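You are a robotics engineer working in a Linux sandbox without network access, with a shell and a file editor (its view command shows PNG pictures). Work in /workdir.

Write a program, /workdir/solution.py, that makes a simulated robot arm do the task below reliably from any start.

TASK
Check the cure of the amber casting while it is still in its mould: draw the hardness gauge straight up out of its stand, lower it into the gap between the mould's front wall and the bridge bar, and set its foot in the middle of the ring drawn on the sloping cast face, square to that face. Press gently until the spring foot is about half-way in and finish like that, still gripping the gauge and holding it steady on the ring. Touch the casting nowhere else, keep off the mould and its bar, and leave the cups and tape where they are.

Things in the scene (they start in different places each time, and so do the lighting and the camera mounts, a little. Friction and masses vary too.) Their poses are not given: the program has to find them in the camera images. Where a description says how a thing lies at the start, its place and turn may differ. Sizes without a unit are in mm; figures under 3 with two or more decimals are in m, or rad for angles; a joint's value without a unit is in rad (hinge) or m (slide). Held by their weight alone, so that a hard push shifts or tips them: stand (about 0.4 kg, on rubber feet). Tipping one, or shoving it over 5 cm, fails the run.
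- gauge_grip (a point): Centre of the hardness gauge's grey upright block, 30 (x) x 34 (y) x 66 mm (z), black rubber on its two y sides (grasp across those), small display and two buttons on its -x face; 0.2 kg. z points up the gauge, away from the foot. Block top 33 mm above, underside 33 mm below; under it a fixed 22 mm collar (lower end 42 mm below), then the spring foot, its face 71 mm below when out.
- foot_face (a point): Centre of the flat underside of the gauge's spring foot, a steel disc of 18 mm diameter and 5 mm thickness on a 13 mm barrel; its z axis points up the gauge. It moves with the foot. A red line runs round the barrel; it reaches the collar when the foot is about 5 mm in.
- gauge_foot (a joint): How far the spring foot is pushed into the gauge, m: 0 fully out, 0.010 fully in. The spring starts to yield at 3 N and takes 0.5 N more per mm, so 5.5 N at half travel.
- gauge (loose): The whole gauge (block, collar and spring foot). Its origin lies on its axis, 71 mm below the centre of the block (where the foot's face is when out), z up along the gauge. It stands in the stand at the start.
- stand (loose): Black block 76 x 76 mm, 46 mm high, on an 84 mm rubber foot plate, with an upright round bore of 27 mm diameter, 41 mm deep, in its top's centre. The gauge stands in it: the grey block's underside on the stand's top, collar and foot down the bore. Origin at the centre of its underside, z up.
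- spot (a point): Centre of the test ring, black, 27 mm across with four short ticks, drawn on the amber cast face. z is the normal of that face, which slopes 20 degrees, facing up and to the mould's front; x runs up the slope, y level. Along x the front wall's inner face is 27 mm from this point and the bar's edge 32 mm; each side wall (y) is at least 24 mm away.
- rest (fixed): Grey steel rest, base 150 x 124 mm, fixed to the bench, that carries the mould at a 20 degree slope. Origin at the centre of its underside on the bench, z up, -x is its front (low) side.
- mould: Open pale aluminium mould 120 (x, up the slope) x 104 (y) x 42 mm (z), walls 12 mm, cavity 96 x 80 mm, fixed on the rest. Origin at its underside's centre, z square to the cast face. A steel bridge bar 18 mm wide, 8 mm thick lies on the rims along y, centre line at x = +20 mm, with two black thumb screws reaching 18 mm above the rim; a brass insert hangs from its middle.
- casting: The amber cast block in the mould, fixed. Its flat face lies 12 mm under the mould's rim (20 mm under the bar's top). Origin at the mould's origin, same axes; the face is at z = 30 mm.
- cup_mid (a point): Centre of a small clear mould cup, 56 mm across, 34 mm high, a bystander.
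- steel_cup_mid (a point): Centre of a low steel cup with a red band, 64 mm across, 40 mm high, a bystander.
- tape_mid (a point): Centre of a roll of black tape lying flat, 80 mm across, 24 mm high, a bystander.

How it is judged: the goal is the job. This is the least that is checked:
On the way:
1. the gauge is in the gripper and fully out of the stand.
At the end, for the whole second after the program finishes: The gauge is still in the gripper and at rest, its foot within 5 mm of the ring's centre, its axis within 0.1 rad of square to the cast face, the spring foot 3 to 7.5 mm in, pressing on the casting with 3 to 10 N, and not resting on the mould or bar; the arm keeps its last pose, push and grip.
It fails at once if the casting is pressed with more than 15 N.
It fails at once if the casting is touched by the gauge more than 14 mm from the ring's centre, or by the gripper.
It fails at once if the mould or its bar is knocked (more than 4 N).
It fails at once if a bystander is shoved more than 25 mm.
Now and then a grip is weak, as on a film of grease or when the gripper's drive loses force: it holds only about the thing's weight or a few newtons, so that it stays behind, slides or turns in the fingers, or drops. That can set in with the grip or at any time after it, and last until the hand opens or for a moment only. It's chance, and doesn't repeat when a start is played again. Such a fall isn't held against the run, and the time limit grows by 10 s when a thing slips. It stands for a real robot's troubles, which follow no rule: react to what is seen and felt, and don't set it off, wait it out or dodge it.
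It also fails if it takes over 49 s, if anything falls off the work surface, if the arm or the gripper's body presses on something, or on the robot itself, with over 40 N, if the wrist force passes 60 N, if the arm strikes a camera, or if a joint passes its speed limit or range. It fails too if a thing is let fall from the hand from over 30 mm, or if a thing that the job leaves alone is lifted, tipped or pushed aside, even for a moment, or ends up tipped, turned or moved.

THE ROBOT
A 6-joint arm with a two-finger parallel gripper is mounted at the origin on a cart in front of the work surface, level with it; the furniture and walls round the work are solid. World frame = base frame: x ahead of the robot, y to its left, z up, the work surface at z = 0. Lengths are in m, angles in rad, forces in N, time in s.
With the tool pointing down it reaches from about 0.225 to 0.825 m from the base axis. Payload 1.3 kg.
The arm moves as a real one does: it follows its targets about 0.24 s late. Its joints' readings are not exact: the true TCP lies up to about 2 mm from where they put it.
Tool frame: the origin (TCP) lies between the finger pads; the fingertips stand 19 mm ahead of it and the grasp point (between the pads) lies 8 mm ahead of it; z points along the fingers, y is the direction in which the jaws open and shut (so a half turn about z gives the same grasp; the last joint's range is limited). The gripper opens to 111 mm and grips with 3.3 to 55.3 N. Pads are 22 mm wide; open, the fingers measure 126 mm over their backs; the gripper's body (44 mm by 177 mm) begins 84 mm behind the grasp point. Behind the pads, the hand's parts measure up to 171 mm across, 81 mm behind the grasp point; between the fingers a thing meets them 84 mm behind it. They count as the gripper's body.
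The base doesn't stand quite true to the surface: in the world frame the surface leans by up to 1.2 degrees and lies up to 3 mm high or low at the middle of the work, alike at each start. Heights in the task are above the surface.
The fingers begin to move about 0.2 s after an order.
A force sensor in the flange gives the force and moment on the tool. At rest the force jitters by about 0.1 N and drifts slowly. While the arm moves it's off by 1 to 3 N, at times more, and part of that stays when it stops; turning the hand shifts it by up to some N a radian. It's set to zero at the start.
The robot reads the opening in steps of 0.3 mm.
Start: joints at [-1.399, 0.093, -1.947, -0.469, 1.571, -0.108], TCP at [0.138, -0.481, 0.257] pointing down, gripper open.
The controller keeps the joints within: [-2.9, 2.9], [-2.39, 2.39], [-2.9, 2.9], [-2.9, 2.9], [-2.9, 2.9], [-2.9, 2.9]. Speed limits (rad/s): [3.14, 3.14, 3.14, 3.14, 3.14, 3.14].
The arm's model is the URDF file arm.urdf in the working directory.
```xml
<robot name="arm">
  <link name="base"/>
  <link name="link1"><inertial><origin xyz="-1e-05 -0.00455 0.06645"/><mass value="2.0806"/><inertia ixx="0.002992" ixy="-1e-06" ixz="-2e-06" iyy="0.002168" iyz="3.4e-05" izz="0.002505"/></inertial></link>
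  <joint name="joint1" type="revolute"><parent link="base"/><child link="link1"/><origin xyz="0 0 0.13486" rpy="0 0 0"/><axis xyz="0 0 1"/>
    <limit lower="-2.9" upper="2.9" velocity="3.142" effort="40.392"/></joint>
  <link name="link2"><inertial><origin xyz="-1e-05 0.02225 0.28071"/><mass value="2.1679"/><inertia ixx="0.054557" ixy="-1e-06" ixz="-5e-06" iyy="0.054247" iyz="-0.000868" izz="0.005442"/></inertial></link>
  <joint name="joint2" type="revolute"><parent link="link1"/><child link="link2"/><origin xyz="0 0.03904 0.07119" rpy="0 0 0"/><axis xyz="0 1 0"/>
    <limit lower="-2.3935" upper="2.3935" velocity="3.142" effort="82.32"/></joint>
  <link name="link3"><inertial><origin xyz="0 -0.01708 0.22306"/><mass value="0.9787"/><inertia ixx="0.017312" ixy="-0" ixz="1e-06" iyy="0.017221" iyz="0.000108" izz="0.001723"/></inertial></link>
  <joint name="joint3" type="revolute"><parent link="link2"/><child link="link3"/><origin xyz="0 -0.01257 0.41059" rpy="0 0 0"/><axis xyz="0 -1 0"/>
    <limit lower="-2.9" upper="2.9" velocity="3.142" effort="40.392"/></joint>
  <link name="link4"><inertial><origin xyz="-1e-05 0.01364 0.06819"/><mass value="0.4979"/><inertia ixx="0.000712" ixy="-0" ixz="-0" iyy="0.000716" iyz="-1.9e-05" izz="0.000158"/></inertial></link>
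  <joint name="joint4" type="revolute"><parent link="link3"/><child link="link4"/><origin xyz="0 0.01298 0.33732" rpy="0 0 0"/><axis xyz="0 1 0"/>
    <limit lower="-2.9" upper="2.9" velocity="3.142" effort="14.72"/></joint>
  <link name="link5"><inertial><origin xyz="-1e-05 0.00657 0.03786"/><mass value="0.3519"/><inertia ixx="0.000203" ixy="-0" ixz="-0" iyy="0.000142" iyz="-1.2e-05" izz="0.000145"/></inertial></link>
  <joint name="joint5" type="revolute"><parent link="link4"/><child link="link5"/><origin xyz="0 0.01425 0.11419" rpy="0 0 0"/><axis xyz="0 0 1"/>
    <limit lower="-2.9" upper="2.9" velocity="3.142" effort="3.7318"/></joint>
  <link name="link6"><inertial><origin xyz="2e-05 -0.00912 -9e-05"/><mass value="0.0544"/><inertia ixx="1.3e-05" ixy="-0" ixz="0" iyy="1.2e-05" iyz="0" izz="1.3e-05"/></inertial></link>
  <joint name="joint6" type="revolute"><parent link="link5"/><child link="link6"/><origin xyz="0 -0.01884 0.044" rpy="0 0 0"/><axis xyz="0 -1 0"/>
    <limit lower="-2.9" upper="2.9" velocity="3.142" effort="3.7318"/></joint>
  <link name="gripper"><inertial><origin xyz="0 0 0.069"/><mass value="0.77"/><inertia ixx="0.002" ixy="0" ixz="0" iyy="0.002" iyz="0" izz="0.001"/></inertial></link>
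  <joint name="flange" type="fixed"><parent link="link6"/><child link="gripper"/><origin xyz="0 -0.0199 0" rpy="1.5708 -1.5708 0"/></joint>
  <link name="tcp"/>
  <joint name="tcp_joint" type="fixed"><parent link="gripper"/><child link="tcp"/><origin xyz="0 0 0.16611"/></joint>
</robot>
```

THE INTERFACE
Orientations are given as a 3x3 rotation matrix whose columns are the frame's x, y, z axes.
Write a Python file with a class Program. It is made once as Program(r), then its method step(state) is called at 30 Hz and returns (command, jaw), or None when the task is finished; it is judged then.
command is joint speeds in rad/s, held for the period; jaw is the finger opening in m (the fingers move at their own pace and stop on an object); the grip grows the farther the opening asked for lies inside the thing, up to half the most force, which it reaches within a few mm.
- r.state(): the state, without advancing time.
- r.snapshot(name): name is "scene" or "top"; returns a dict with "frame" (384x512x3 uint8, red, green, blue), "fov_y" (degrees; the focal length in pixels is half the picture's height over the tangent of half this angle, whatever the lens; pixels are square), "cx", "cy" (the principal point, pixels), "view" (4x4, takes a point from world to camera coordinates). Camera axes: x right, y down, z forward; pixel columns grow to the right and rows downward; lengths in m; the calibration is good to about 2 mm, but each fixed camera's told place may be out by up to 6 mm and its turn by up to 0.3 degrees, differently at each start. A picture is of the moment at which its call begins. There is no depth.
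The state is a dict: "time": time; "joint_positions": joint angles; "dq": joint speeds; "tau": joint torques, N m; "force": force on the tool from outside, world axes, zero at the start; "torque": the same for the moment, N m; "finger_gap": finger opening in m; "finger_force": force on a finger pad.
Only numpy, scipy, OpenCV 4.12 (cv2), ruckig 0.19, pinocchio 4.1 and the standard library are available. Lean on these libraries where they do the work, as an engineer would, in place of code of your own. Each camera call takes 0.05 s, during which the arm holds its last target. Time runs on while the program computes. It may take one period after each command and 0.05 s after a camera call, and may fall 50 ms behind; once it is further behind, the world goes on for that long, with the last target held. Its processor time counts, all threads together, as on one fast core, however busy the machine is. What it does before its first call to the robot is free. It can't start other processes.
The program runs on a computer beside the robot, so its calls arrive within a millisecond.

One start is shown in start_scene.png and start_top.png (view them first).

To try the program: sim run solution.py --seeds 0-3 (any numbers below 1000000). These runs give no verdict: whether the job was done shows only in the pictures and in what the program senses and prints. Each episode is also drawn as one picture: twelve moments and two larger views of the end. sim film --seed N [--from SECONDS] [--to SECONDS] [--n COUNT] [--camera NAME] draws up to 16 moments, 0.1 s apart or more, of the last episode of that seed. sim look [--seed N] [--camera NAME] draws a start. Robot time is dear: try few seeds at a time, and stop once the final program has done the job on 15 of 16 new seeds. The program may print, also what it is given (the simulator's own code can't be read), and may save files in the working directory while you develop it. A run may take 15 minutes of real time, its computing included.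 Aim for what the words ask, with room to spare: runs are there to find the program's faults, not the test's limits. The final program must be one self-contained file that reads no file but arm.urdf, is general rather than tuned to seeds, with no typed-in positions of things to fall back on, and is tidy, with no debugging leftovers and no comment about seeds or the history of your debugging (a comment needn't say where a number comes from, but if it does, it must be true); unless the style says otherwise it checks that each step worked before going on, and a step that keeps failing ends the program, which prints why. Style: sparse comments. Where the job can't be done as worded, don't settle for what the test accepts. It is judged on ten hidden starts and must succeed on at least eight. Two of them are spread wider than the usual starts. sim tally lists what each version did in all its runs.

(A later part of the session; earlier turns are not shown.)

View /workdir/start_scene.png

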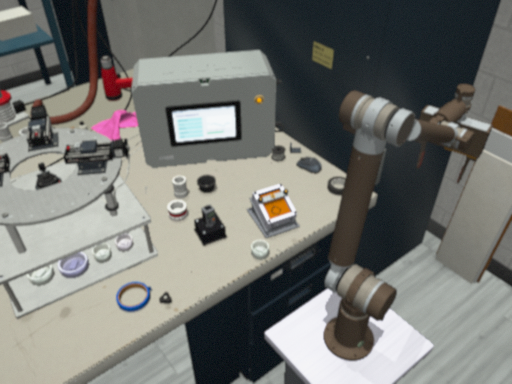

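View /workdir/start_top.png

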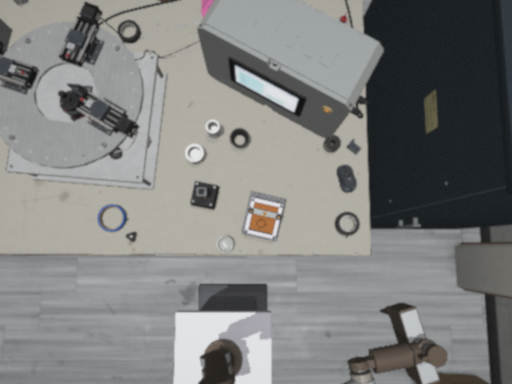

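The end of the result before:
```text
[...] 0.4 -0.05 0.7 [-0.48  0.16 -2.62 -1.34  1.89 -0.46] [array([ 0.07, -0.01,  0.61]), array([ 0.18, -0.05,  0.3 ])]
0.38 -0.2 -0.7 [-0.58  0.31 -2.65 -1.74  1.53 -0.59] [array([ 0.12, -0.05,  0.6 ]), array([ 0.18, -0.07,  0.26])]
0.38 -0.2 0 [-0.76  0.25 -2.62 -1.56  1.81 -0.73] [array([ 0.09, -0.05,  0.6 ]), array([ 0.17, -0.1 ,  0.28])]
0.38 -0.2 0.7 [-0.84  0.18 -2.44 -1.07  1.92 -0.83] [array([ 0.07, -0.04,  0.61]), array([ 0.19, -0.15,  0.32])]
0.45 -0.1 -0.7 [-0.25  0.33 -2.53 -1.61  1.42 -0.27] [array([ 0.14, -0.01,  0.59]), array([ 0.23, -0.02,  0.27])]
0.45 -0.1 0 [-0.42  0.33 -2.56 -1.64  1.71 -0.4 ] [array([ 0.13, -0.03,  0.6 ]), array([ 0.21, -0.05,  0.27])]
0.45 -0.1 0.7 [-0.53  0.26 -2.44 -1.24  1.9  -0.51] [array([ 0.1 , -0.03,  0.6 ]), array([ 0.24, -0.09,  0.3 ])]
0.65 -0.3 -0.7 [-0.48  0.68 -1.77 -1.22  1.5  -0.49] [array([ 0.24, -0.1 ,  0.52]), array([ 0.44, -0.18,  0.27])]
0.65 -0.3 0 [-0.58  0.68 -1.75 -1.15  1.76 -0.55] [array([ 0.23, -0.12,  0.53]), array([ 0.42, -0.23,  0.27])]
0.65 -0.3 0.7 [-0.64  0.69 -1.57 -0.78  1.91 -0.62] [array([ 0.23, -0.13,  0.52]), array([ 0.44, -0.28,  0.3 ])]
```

```bash
cd /workdir; sed -n '185,$p' solution.py; awk 'length>125' solution.py | wc -l
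```

```text


def hand_parts(T, gap, eye, held=()):
    near = 1 if apply(inv(T), eye)[1] > 0 else -1
    back, front = ((FINGERS[s], T @ pose((0, s * gap / 2, 0))) for s in (-near, near))
    return [back, *held, front, (BODY, T)]


# ---------------------------------------------------------------- vision

class Camera:
    def __init__(self, shot):
        self.focal = shot["frame"].shape[0] / 2 / np.tan(np.radians(shot["fov_y"]) / 2)
        self.centre = np.array([shot["cx"], shot["cy"]])
        self.told = np.array(shot["view"])
        self.sightings = []
        self.set_error(np.zeros(6))

    def set_error(self, e):
        self.view = pose(e[:3], *e[3:]) @ self.told
        self.eye = inv(self.view)[:3, 3]

    def project(self, points):
        p = apply(self.view, points)
        return self.centre + self.focal * p[..., :2] / p[..., 2:]

    def at_height(self, pixel, z):
        ray = np.r_[(pixel - self.centre) / self.focal, 1] @ self.view[:3, :3]
        return self.eye + ray * (z - self.eye[2]) / ray[2]

    def calibrate(self, point, pixel):
        """Refit the mounting error to all sightings; the newest counts most."""
        self.sightings.append((point, pixel))
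        points, pixels = map(np.array, zip(*self.sightings))
        noise = np.full((len(points), 1), 0.3)
        noise[-1] = 0.15

        def residual(e):
            self.set_error(e * 0.004)
            return np.r_[((self.project(points) - pixels) / noise).ravel(), e]

        residual(least_squares(residual, np.zeros(6), loss="soft_l1", f_scale=2).x)


def triangulate(cameras, pixels):
    """Returns the point and its largest reprojection error."""
    def residual(p):
        return np.concatenate([c.project(p) - u for c, u in zip(cameras, pixels)])

    best = least_squares(residual, cameras[0].at_height(pixels[0], FACE_HEIGHT), method="lm")
    return best.x, np.abs(best.fun).max()


def ridge(AA, Ay, guess, pull):
    return np.linalg.solve(AA + pull * np.eye(len(AA)), Ay + pull * guess)


class Patch:
    """The part of a picture round some points, to be compared with rendered models."""

    def __init__(self, camera, image, points, pad, empty=None):
        self.camera = camera
        pixels = camera.project(points)
        size = np.array(image.shape[1::-1])
        self.origin = np.clip(pixels.min(0) - pad, 0, size - 12).astype(int)
        end = np.clip(pixels.max(0) + pad + 1, self.origin + 12, size).astype(int)
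        self.w, self.h = end - self.origin
        cut = np.s_[self.origin[1]:end[1], self.origin[0]:end[0]]
        self.image = image[cut]
        self.empty = np.ones_like(self.image) if empty is None else empty[cut] + 10
        self.mask = np.ones((self.h, self.w), np.float32)
        rows, cols = np.indices((self.h * SUBPIXELS, self.w * SUBPIXELS)) // SUBPIXELS
        self.cell = rows * self.w + cols

    def hide(self, capsules):
        for a, b, radius in capsules:
            ends = np.rint(self.camera.project([a, b]) - self.origin).astype(int).tolist()
            depth = apply(self.camera.view, [a, b])[:, 2].min()
            cv2.line(self.mask, ends[0], ends[1], 0, int(2 * radius * self.camera.focal / depth) + 2)

    def draw(self, parts, shift=(0, 0)):
        labels = np.zeros(self.cell.shape, np.uint8)
        for shape, T in parts:
            pixels = self.camera.project(apply(T, shape.vertices)) + shift - self.origin
            fixed = np.rint(((pixels + 0.5) * SUBPIXELS - 0.5) * 16).astype(np.int32)
            eye = (self.camera.eye - T[:3, 3]) @ T[:3, :3]
            for i in np.flatnonzero(shape.normals @ eye > shape.offsets):
                cv2.fillConvexPoly(labels, fixed[slice(*shape.spans[i])], shape.labels[i], cv2.LINE_8, 4)
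        return labels

    def soften(self, fine):
        coarse = cv2.resize(fine, (self.w, self.h), interpolation=cv2.INTER_AREA)
        return cv2.GaussianBlur(coarse.astype(np.float32), (0, 0), BLUR)

    def paint(self, labels):
        rgba = self.soften(cv2.LUT(cv2.merge([labels] * 4), self.palette))
        return rgba[..., :3] + rgba[..., 3:] / 255 * self.background

    def learn(self, labels, spread=1.2):
        """Fit the faces' colours and the light on the background; returns the misfit."""
        used = np.union1d(np.flatnonzero(np.bincount(labels.ravel())), [0, len(LABELS)])
        n = len(used)
        index = np.zeros(256, int)
        index[used] = np.arange(n)
        cover = np.bincount((self.cell * n + index[labels]).ravel(), minlength=self.h * self.w * n)
        cover = cv2.GaussianBlur(cover.reshape(self.h, self.w, n).astype(np.float32) / SUBPIXELS ** 2, (0, 0), BLUR)
        outside = cover[..., 0] > 0.97
        known = (outside * self.mask + np.float32(1e-6))[..., None]
        gain = np.dstack([known * (self.image + 10) / self.empty, known])
        gain = cv2.GaussianBlur(gain, (0, 0), spread) + 1e-3 * cv2.GaussianBlur(gain, (0, 0), 4)
        self.background = self.empty * gain[..., :3] / gain[..., 3:] - 10

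        A = cover[..., 1:].reshape(-1, n - 1)
        y = (self.image - cover[..., :1] * self.background).reshape(-1, 3)
        material = MATERIALS[used[1:]]
        member = (material[:, None] == np.unique(material)).astype(np.float32)
        colourless = np.isin(material, COLOURLESS)
        weight = inside = (self.mask * ~outside).ravel()
        for _ in range(2):
            Aw = A * weight[:, None]
            AA, Ay = Aw.T @ A, Aw.T @ y
            mean = (member.T @ Aw.T @ self.image.reshape(-1, 3) + 0.08) / ((Aw.sum(0) @ member)[:, None] + 1e-3)
            mean = member @ ridge(member.T @ AA @ member, member.T @ Ay, mean, 0.02)
            colours = np.clip(ridge(AA, Ay, mean, 0.5), 0, 255)
            grey = colours[colourless].mean(1, keepdims=True)
            colours[colourless] = np.clip(colours[colourless], 0.88 * grey, 1.1 * grey).clip(0, 255)
            error = ((y - A @ colours) ** 2).mean(1) / 12 ** 2
            weight = inside / (1 + error)
        self.palette = np.full((256, 1, 4), (80, 80, 80, 0), np.uint8)
        self.palette[used[1:], 0, :3] = np.rint(colours)
        self.palette[0] = (0, 0, 0, 255)
        self.weight = np.sqrt(weight).reshape(self.h, self.w, 1).astype(np.float32)
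        loss = np.log1p(error)
        self.misfit = inside @ loss / inside.sum() if inside.sum() > 30 else np.inf
        return self.mask.ravel() @ loss


def cost(patches, draw, x, spread=3.0):
    return sum(p.learn(draw(p, np.array(x)), spread) for p in patches)


def best_of(patches, draw, candidates, spread=3.0):
    return np.array(min(candidates, key=lambda x: cost(patches, draw, x, spread)), float)


def refine(patches, draw, start, steps, rounds=8):
    """Robust Gauss-Newton on the picture; `steps` are about half a pixel each."""
    x, steps = np.array(start, float), np.array(steps, float)
    for _ in range(rounds):
        H, g = 0.01 * np.eye(len(x)), 0.01 * (start - x) / steps
        for p in patches:
            labels = draw(p, x)
            p.learn(labels)
            scale = p.weight / 40
            J = np.array([((p.paint(draw(p, x + d)) - p.paint(draw(p, x - d))) * scale).ravel() / 2
                          for d in np.diag(steps)])
            H += J @ J.T
            g += J @ ((p.image - p.paint(labels)) * scale).ravel()
        move = np.linalg.solve(H, g)
        x += 1.4 * steps * move / max(1, np.abs(move).max() / 2)
        if np.abs(move).max() < 0.07:
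            break
    return x


def best_shift(patch, parts, reach):
    def draw(p, shift):
        return p.draw(parts, shift)

    span = np.arange(-reach, reach + 0.1, 1.5)
    return refine([patch], draw, best_of([patch], draw, [(u, v) for u in span for v in span]), (0.4, 0.4))


def in_reach(p):
    return p[0] > 0.2 and np.hypot(p[0], p[1]) < 0.8


def spot_stand(camera, image):
    """Rough pose of the stand from above."""
    middle = camera.at_height(camera.centre, 0)
    patch = Patch(camera, image, middle + corners((-60, 60), (-60, 60), (0,)), 0)
    found = []
    for yaw in np.radians(range(0, 90, 10)):
        labels = patch.draw([(STAND, pose(middle, yaw))])
        template = patch.soften(np.isin(labels, (0, LABELS["screw"])).astype(np.uint8) * 255)
        score = cv2.matchTemplate(image.mean(2), template, cv2.TM_CCOEFF_NORMED)
        for _ in range(4):
            _, value, _, at = cv2.minMaxLoc(score)
            p = camera.at_height(at + camera.project(middle + (0, 0, 0.03)) - patch.origin, 0.03)
            if in_reach(p) and value > 0.65:
                found.append((value, p[0], p[1], yaw))
            cv2.circle(score, at, 15, 0, -1)
    if not found:
        raise Failure("the stand is not in sight")
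    _, x, y, yaw = max(found)
    return np.array([x, y, 0]), yaw


def spot_mould(camera, image):
    """Rough pose of the cast face from its two amber parts, either side of the bar."""
    hsv = cv2.cvtColor(image.astype(np.uint8), cv2.COLOR_RGB2HSV)
    for saturation in (115, 95, 140, 75):
        amber = cv2.inRange(hsv, (5, saturation, 70), (26, 255, 255))
        _, _, stats, centres = cv2.connectedComponentsWithStats(amber, connectivity=4)
        blobs = [(area, camera.at_height(c, FACE_HEIGHT)) for area, c in zip(stats[1:, 4], centres[1:]) if area > 25]
        blobs = sorted((b for b in blobs if in_reach(b[1])), key=lambda b: -b[0])
        for area, front in blobs:
            for other, back in blobs:
                d = back - front
                if 180 < area < 600 and other < area / 2 and 0.04 < np.linalg.norm(d) < 0.07:
                    return front + 0.018 * d / np.linalg.norm(d), np.arctan2(d[1], d[0])
    raise Failure("the casting is not in sight")


def align(patches, parts, position):
    """Image shifts that put a model on its picture, and the position that the first view suggests."""
    top, scene = patches
    shift = best_shift(top, parts(position), 3)
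    position = top.camera.at_height(top.camera.project(position) + shift, position[2])
    return position, np.r_[0, 0, best_shift(scene, parts(position), 6)]


def shifted(patches, p, x):
    return x[:2] if p is patches[0] else x[2:4]


def locate_stand(cameras, images, position, yaw):
    """Poses of the stand and of the gauge in it; None if it is empty."""
    around = position + corners((-55, 55), (-55, 55), (0, 100))
    patches = [Patch(c, im, around, 6) for c, im in zip(cameras, images)]
    position, shifts = align(patches, lambda p: [(STAND, pose(p, yaw)), (BLOCK, pose(p + (0, 0, SEAT)))], position)

    def poses(x):
        return pose(position, x[4]), pose(position + (x[6], x[7], SEAT), x[5])

    def draw(p, x):
        return p.draw(zip((STAND, BLOCK), poses(x)), shifted(patches, p, x))

    steps = [0.4] * 4 + [0.03, 0.08, MM, MM]
    x = refine(patches, draw, np.r_[shifts, yaw, 0, 0, 0], steps, 3)
    x = best_of(patches, draw, [np.r_[x[:5], a, 0, 0] for a in np.radians(range(-180, 180, 15))], 1.2)

    def redness(x):
        button = apply(poses(x)[1], (-0.016, -0.007, -0.0095))
        spots = [cv2.getRectSubPix(p.image, (3, 3), (p.camera.project(button) + shifted(patches, p, x) - p.origin).tolist())
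                 for p in patches]
        return sum((spot[..., 0] - spot[..., 1]).max() for spot in spots)

    # the block looks much the same from behind, but for its orange button
    x = refine(patches, draw, max((x, x + np.pi * np.eye(8)[5]), key=redness), steps)
    stand, gauge = poses(x)
    bare = cost(patches, lambda p, x: p.draw([(STAND, stand)], shifted(patches, p, x)), x)
    if bare < cost(patches, draw, x) + 200:
        return None
    key = apply(gauge, (0, 0, -0.01))
    point, miss = triangulate(cameras, [p.camera.project(key) + shifted(patches, p, x) for p in patches])
    if miss > 2:
        raise Failure("the two views of the gauge do not agree")
    return pose(point - key) @ stand, pose(point - key) @ gauge


def locate_fallen(cameras, images, empty, stand):
    """Pose of the gauge lying on the bench, from what has changed since the start."""
    top, bench = cameras[0], stand[2, 3]
    changed = (np.abs(cv2.GaussianBlur(images[0] - empty[0], (0, 0), 0.7)).max(2) > 12).astype(np.uint8)
    cv2.circle(changed, np.rint(top.project(apply(stand, (0, 0, SEAT)))).astype(int).tolist(), 11, 0, -1)
    count, labels, stats, centres = cv2.connectedComponentsWithStats(cv2.morphologyEx(changed, cv2.MORPH_CLOSE, np.ones((3, 3))))

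    def lying(x):
        return pose(x[:3], x[3], np.pi / 2 + x[4]) @ pose(yaw=roll)

    def draw(p, x):
        return p.draw(gauge_parts(lying(x), p.camera.eye))

    found = []
    for i in range(1, count):
        middle = top.at_height(centres[i], bench + 0.016)
        if not (100 < stats[i, 4] < 900 and in_reach(middle)):
            continue
        along = np.linalg.eigh(np.cov(np.nonzero(labels == i)))[1][::-1, 1]
        axis = top.at_height(centres[i] + along, middle[2]) - middle
        around = middle + corners((-65, 65), (-65, 65), (0, 15))
        patches = [Patch(c, im, around, 3, e) for c, im, e in zip(cameras, images, empty)]
        bare = cost(patches, lambda p, x: p.draw([]), 0)
        for yaw in np.arctan2(axis[1], axis[0]) + np.array([0, np.pi]):
            roll = 0
            x = best_of(patches, draw, [np.r_[apply(pose(middle, yaw), (a, b, 0)), yaw + c, 0]
                                        for a in (0, 0.008, 0.016) for b in (-0.006, 0, 0.006) for c in (-0.15, 0, 0.15)])
            for roll in np.arange(4) * np.pi / 2:
                x = refine(patches, draw, x, [0.0015] * 3 + [0.04] * 2, 3)
                found.append((bare - cost(patches, draw, x), lying(x)))
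    gain, gauge = max(found, key=lambda f: f[0], default=(0, None))
    if gain < 60:
        raise Failure("the gauge is not in sight")
    if gauge[2, 3] > bench + 0.03 or abs(gauge[2, 2]) > 0.35:
        raise Failure("the gauge has fallen where it cannot be picked up")
    return gauge


def locate_held(patches, tool, gap, grip, pressed):
    """How far the gauge has slid (tool x, z) and turned between the pads."""
    def draw(p, x):
        held = gauge_parts(tool @ slipped(grip, x), p.camera.eye, pressed)
        return p.draw(hand_parts(tool, gap, p.camera.eye, held), x[3:] if p is patches[1] else (0, 0))

    steps = (0.0015, 0.0015, 0.03, 0.4, 0.4)
    x = refine(patches, draw, np.zeros(5), steps)
    if pressed:
        return x[:3]
    coarse = [(0, z, a, 0, 0) for z in np.arange(-20, 41, 6) * MM for a in np.arange(-0.6, 0.61, 0.15)]
    far = best_of(patches[1:], draw, coarse)
    fine = [far + (dx, dz, da, 0, 0) for dx in np.arange(-10, 11, 5) * MM for dz in (-0.006, 0, 0.006)
            for da in (-0.15, 0, 0.15)]
    far = refine(patches, draw, best_of(patches, draw, fine), steps)
    return (far if cost(patches, draw, far) < cost(patches, draw, x) - 25 else x)[:3]


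def slipped(grip, x):
    return pose((0, 0, GRASP_POINT), pitch=x[2]) @ pose((x[0], 0, x[1] - GRASP_POINT)) @ grip


def locate_ring(cameras, images, position, yaw):
    """The ring's centre in each picture, and the mould's yaw."""
< truncated lines 324-452 >
...rns False if `until` cut it short."""
        path = self.arm.line(self.target, goal, limits)
        if path is None:
            raise Failure(f"cannot reach {goal[:3, 3].round(3)}")
        for q in path:
            yield from self.aim(q)
            if until and until():
                return False
        return True

    def can_reach(self, first, then):
        path = self.arm.line(self.target, first, FREE)
        return path is not None and self.arm.inverse(then, path[-1]) is not None

    def shift(self, offset, limits, until=None):
        return (yield from self.move(pose(offset) @ self.arm.forward(self.target), limits, until))

    def rise(self):
        """Lift the empty hand clear of everything, and unwind it if it is turned far."""
        T = self.arm.forward(self.target)
        if T[2, 3] < 0.155:
            yield from self.shift((0, 0, 0.17 - T[2, 3]), FREE)
        if T[0, 0] < 0:
            yield from self.move(pose((*T[:2, 3], 0.2), -np.sign(self.target[5])) @ DOWN, FREE)

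    def lower(self, goal):
        """Slow move that stops on meeting something."""
        free = self.state["force"][2]
        yield from self.move(goal, SLIDE, lambda: self.state["force"][2] > free + 5)
        for _ in range(15):
            blocked = self.state["force"][2] > free + 5
            yield from self.aim(self.state["joint_positions"].copy() if blocked else self.target)

    def release(self, opening=JAW_OPEN):
        self.grip, self.jaw = None, opening
        yield from self.wait(0.6)

    def resync(self):
        """At rest, take out any offset between the summed commands and the joints."""
        self.state = self.robot.state()
        self.target = self.state["joint_positions"].copy()

    # looking

    def look(self):
        self.state = self.robot.state()
        self.shots = [self.robot.snapshot(name) for name in CAMERAS]
        self.images = [shot["frame"].astype(np.float32) for shot in self.shots]

    def patch(self, k, points, pad, ghosts=()):
        patch = Patch(self.cameras[k], self.images[k], points, pad, self.empty[k])
        patch.hide(self.arm.capsules(self.state["joint_positions"]) + list(ghosts))
        return patch

    def calibrate(self):
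        """Correct both cameras by where they see the hand."""
        T = self.tool()
        point = apply(T, (0, 0, -0.15))
        for k, camera in enumerate(self.cameras):
            reach = 1.5 if camera.sightings else 7.5
            patch = self.patch(k, apply(T, corners((-22, 22), (-88, 88), (-166, -125))), reach + 4)
            shift = best_shift(patch, [(BODY, T)], reach)
            if patch.misfit < 0.9 and np.abs(shift).max() < reach + 1:
                camera.calibrate(point, camera.project(point) + shift)
            elif not camera.sightings:
                raise Failure(f"the {CAMERAS[k]} camera does not see the hand")

    def inspect(self, pressed=0.0):
        """Update the grip from the pictures; returns how far the foot has moved in the hand."""
        self.look()
        self.calibrate()
        T = self.tool()
        around = apply(T @ self.grip, corners((-35, 35), (-25, 25), (-110, 55)))
        patches = [self.patch(k, around, 4, [self.ghost]) for k in range(len(CAMERAS))]
        x = locate_held(patches, T, self.state["finger_gap"], self.grip, pressed)
        moved = np.linalg.norm(apply(slipped(self.grip, x) - self.grip, (0, 0, -FOOT)))
        if moved > 0.006:
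            self.report(f"the gauge has slid {x[1] / MM:.0f} mm and turned {x[2]:.2f} rad in the fingers")
        # small changes are mostly measuring error, so they get little weight
        self.grip = slipped(self.grip, x * np.clip((moved - 0.002) / 0.006, 0.3, 1))
        return moved

    def stop_and_inspect(self):
        yield from self.settle()
        moved = self.inspect()
        self.resync()
        return moved

    def ring(self):
        centre, miss = triangulate(self.cameras, self.ring_pixels)
        if miss > 2:
            raise Failure("the two views of the ring do not agree")
        return pose(centre, self.mould_yaw, -SLOPE)

    def survey(self):
        """Find everything; returns the gauge's pose."""
        self.resync()
        self.look()
        self.cameras, self.empty = [Camera(shot) for shot in self.shots], self.images
        top = self.cameras[0]
        stand, stand_yaw = spot_stand(top, self.empty[0])
        face, face_yaw = spot_mould(top, self.empty[0])
        stand_pixel, face_pixel = top.project([stand, face])
        yield from self.move(pose(stand + (0, 0, 0.17)) @ DOWN, FREE)
        yield from self.settle()
        self.look()
        self.calibrate()
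        found = locate_stand(self.cameras, self.empty, top.at_height(stand_pixel, 0), stand_yaw)
        if found is None:
            raise Failure("there is no gauge in the stand")
        self.stand, gauge = found
        self.ghost = (*apply(gauge, [(0, 0, -0.025), (0, 0, 0.022)]), 0.023)  # where the first pictures show the gauge
        face = top.at_height(face_pixel, FACE_HEIGHT)
        self.ring_pixels, self.mould_yaw = locate_ring(self.cameras, self.empty, face, face_yaw)
        self.resync()
        return gauge

    def find_again(self):
        """Take the empty hand out of the way; returns the gauge's pose."""
        yield from self.release()
        yield from self.rise()
        yield from self.move(pose(PARK, -0.5) @ DOWN, FREE)
        yield from self.wait(0.2)
        self.look()
        yaw = np.arctan2(self.stand[1, 0], self.stand[0, 0])
        found = locate_stand(self.cameras, self.images, self.stand[:3, 3], yaw)
        if found is None:
            return locate_fallen(self.cameras, self.images, self.empty, self.stand)
        self.stand, gauge = found
        return gauge

    # handling

    def shut(self, gauge, grip):
        """Close on the gauge; returns whether the grip is firm."""
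        self.jaw = JAW_SHUT
        yield from self.wait(0.8)
        if not 0.026 < self.state["finger_gap"] < 0.04:
            raise Dropped
        self.grip = grip.copy()
        self.grip[[0, 2], 3] = (inv(self.tool()) @ gauge)[[0, 2], 3]
        return not self.weak()

    def draw_out(self, gauge):
        """Take the gauge from the stand; returns whether it is held firmly, clear of it."""
        grips = [pose((0, 0, GRASP_POINT - 0.004)) @ DOWN @ pose(yaw=a) for a in (0, np.pi)]
        grip = max(grips, key=lambda g: (gauge @ inv(g))[0, 0])
        grasp = gauge @ inv(grip)
        offset = inv(grasp) @ self.tool()
        if np.linalg.norm(offset[:2, 3]) > 0.008 or np.trace(offset[:3, :3]) < 2.9 or offset[2, 3] < -0.04:
            yield from self.rise()
            yield from self.move(pose((0, 0, 0.075)) @ grasp, FREE)
            yield from self.wait(0.2)
        yield from self.move(grasp, CLOSE)
        yield from self.settle()
        for _ in range(3):
            if (yield from self.shut(gauge, grip)):
                if (yield from self.move(pose((0, 0, 0.028)) @ grasp, SLIDE, self.weak)):
                    break
                yield from self.lower(grasp)
            self.report("weak grip, gripping again")
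            yield from self.release()
            yield from self.move(grasp, CLOSE)
        else:
            raise Failure("the gripper does not hold")
        yield from self.move(pose((0, 0, CARRY)) @ grasp, LOADED)
        moved = yield from self.stop_and_inspect()
        return moved < 0.008 and not self.weak()

    def clear_of_fixtures(self, T):
        """Whether the hand at T, opened narrowly, keeps off the stand and the mould."""
        fingers = corners((-11, 11), (-33, -24, 24, 33), np.linspace(-80, 19, 12))
        points = apply(T, np.vstack([fingers, corners((-22, 22), np.linspace(-88, 88, 9), (-166, -125, -76))]))
        face = self.ring() @ pose((-RING_X, 0, 0))
        solids = ((self.stand, (-45, -45, -50), (45, 45, 52)), (face, (-75, -62, -100), (70, 62, 19)),
                  (face, (4, -60, 0), (36, 60, 37)))
        for frame, low, high in solids:
            local = apply(inv(frame), points) / MM
            if ((local > low) & (local < high)).all(1).any():
                return False
        return True

    def pick_up(self, gauge):
        """Lift a fallen gauge, leaning the hand towards its top as far as there is room."""
        yaw = np.arctan2(gauge[1, 2], gauge[0, 2])
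        self.jaw = JAW_NARROW
        for lean in (0.7, 0.5, 0.3, 0.15):
            for turn in (np.pi, 0):
                grasp = pose(gauge[:3, 3] + (0, 0, 0.005), yaw, lean) @ DOWN @ pose((0, 0, -GRASP_POINT), turn)
                above = pose((0, 0, 0.17)) @ grasp
                if self.clear_of_fixtures(grasp) and self.can_reach(above, grasp):
                    yield from self.move(above, FREE)
                    yield from self.move(pose((0, 0, 0.035)) @ grasp, LOADED)
                    yield from self.settle()
                    yield from self.lower(grasp)
                    firm = yield from self.shut(gauge, inv(grasp) @ gauge)
                    if not firm:
                        yield from self.release(JAW_NARROW)
                        yield from self.shut(gauge, inv(grasp) @ gauge)
                    yield from self.move(above, LOADED)
                    return True
        raise Failure("the fallen gauge is out of reach")

    def choose_turn(self, frame, sight, clearance):
        """Turn of the gauge about the frame's z axis for setting its foot on the frame's origin.

        An upright hand is turned so that it does not hide the gauge; a leaning hand leans away from the robot.
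        """
        axes = inv(self.grip)[:3, :3]
        if axes[2, 2] < -0.85:
            best = np.arctan2(sight[1], sight[0]) + 0.8 - np.arctan2(axes[1, 0], axes[0, 0])
        else:
            best = 0.2 - np.arctan2(-axes[1, 2], -axes[0, 2])
        for turn in best + np.array([0, 0.3, -0.3, 0.6, -0.6, 0.9, -0.9]):
            if self.can_reach(self.over(frame, turn, clearance), self.over(frame, turn, -0.01)):
                return turn
        raise Failure("the arm cannot reach with the gauge held like this")

    def over(self, frame, turn, height):
        """Tool pose that holds the foot at a height over the frame's origin, square to it."""
        return frame @ pose((0, 0, FOOT + height), turn) @ inv(self.grip)

    def put_back(self):
        """Stand the held gauge in the bore and let go; returns its pose."""
        self.report("returning the gauge to its stand")
        seat = pose(apply(self.stand, (0, 0, SEAT - FOOT)))
        turn = self.choose_turn(seat, seat[:3, 3] - self.cameras[1].eye, CARRY)
        for _ in range(2):
            yield from self.move(self.over(seat, turn, CARRY), LOADED)
            yield from self.stop_and_inspect()
            yield from self.move(self.over(seat, turn, 0.047), LOADED)
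            yield from self.settle()
            yield from self.lower(self.over(seat, turn, -0.001))
            left = (self.tool() - self.over(seat, turn, 0))[2, 3]
            if left < 0.015:
                yield from self.release()
                if left > 0.004:
                    return (yield from self.find_again())
                return seat @ pose((0, 0, FOOT), turn)
        raise Failure("the gauge does not go into its stand")

    # pressing

    def over_ring(self, height):
        return self.over(self.ring(), self.turn, height)

    def press(self):
        """From the hover, push the foot half-way in; returns what went wrong, if anything."""
        ring = self.ring()
        normal = ring[:3, 2]

        def height():
            return self.tool()[:3, 3] @ normal

        hovering = yield from self.wait(0.15)
        yield from self.move(self.over_ring(0.006), CLOSE)
        yield from self.settle()
        zero = yield from self.wait(0.3)
        if (zero - hovering) @ normal > 2.3:
            return "early contact"
        if (yield from self.move(self.over_ring(-0.012), CREEP, lambda: (self.state["force"] - zero) @ normal > 2)):
            return "no contact"
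        contact = height()

        def gauge_depth():
            """The foot's travel by force, averaged with the arm's travel unless the gauge has slid."""
            force = ((yield from self.wait(0.35)) - zero) @ normal
            by_force, by_travel = (force - PRELOAD) / SPRING, contact - height()
            return force, by_force if by_travel > by_force + 0.003 else (by_force + by_travel) / 2

        push = self.arm.forward(self.target)[:3, 3] @ normal - contact + HALF_WAY
        for _ in range(3):
            yield from self.shift(-push * normal, CREEP)
            yield from self.wait(0.4)
            force, depth = yield from gauge_depth()
            if abs(depth - HALF_WAY) < 0.0008:
                break
            push = np.clip(HALF_WAY - depth, -0.004, 0.004)
        else:
            return "the push does not hold"

        self.inspect(depth)
        force, depth = yield from gauge_depth()
        held = inv(self.ring()) @ self.tool() @ self.grip
        off, tilt = np.linalg.norm(apply(held, (0, 0, -FOOT))[:2]), np.arccos(min(1, held[2, 2]))
        self.report(f"{force:.1f} N, foot {depth / MM:.1f} mm in, {off / MM:.1f} mm off centre, {tilt:.2f} rad off square")
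        if abs(depth - HALF_WAY) > 0.0014:
            return "the push does not hold"
        if off > 0.003 or tilt > 0.06:
            return "the foot is not true on the ring"
        return None

    def test_casting(self):
        """Carry the gauge over and press; returns False, clear of the mould, if it needs a new grip."""
        self.turn = self.choose_turn(self.ring(), -apply(inv(self.ring()), self.cameras[1].eye), 0.09)
        yield from self.move(self.over_ring(0.09), LOADED)
        for _ in range(3):
            yield from self.move(self.over_ring(HOVER), LOADED)
            moved = yield from self.stop_and_inspect()
            if self.weak() or moved > 0.025:
                break
            if moved > 0.008:
                continue
            trouble = yield from self.press()
            if not trouble:
                return True
            self.report(trouble)
            yield from self.shift(0.035 * self.ring()[:3, 2], CLOSE)
            if trouble == "the push does not hold":
                break
        yield from self.shift((0, 0, 0.06), LOADED)
        return False

    def run(self):
        gauge = yield from self.survey()
        for _ in range(5):
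            try:
                take = self.draw_out if gauge[2, 2] > 0.9 else self.pick_up
                if (yield from take(gauge)) and (yield from self.test_casting()):
                    self.report("done")
                    return
                gauge = yield from self.put_back()
            except Dropped:
                self.report("the gauge is not in the fingers")
                gauge = yield from self.find_again()
        raise Failure("the gauge keeps slipping")
2
```

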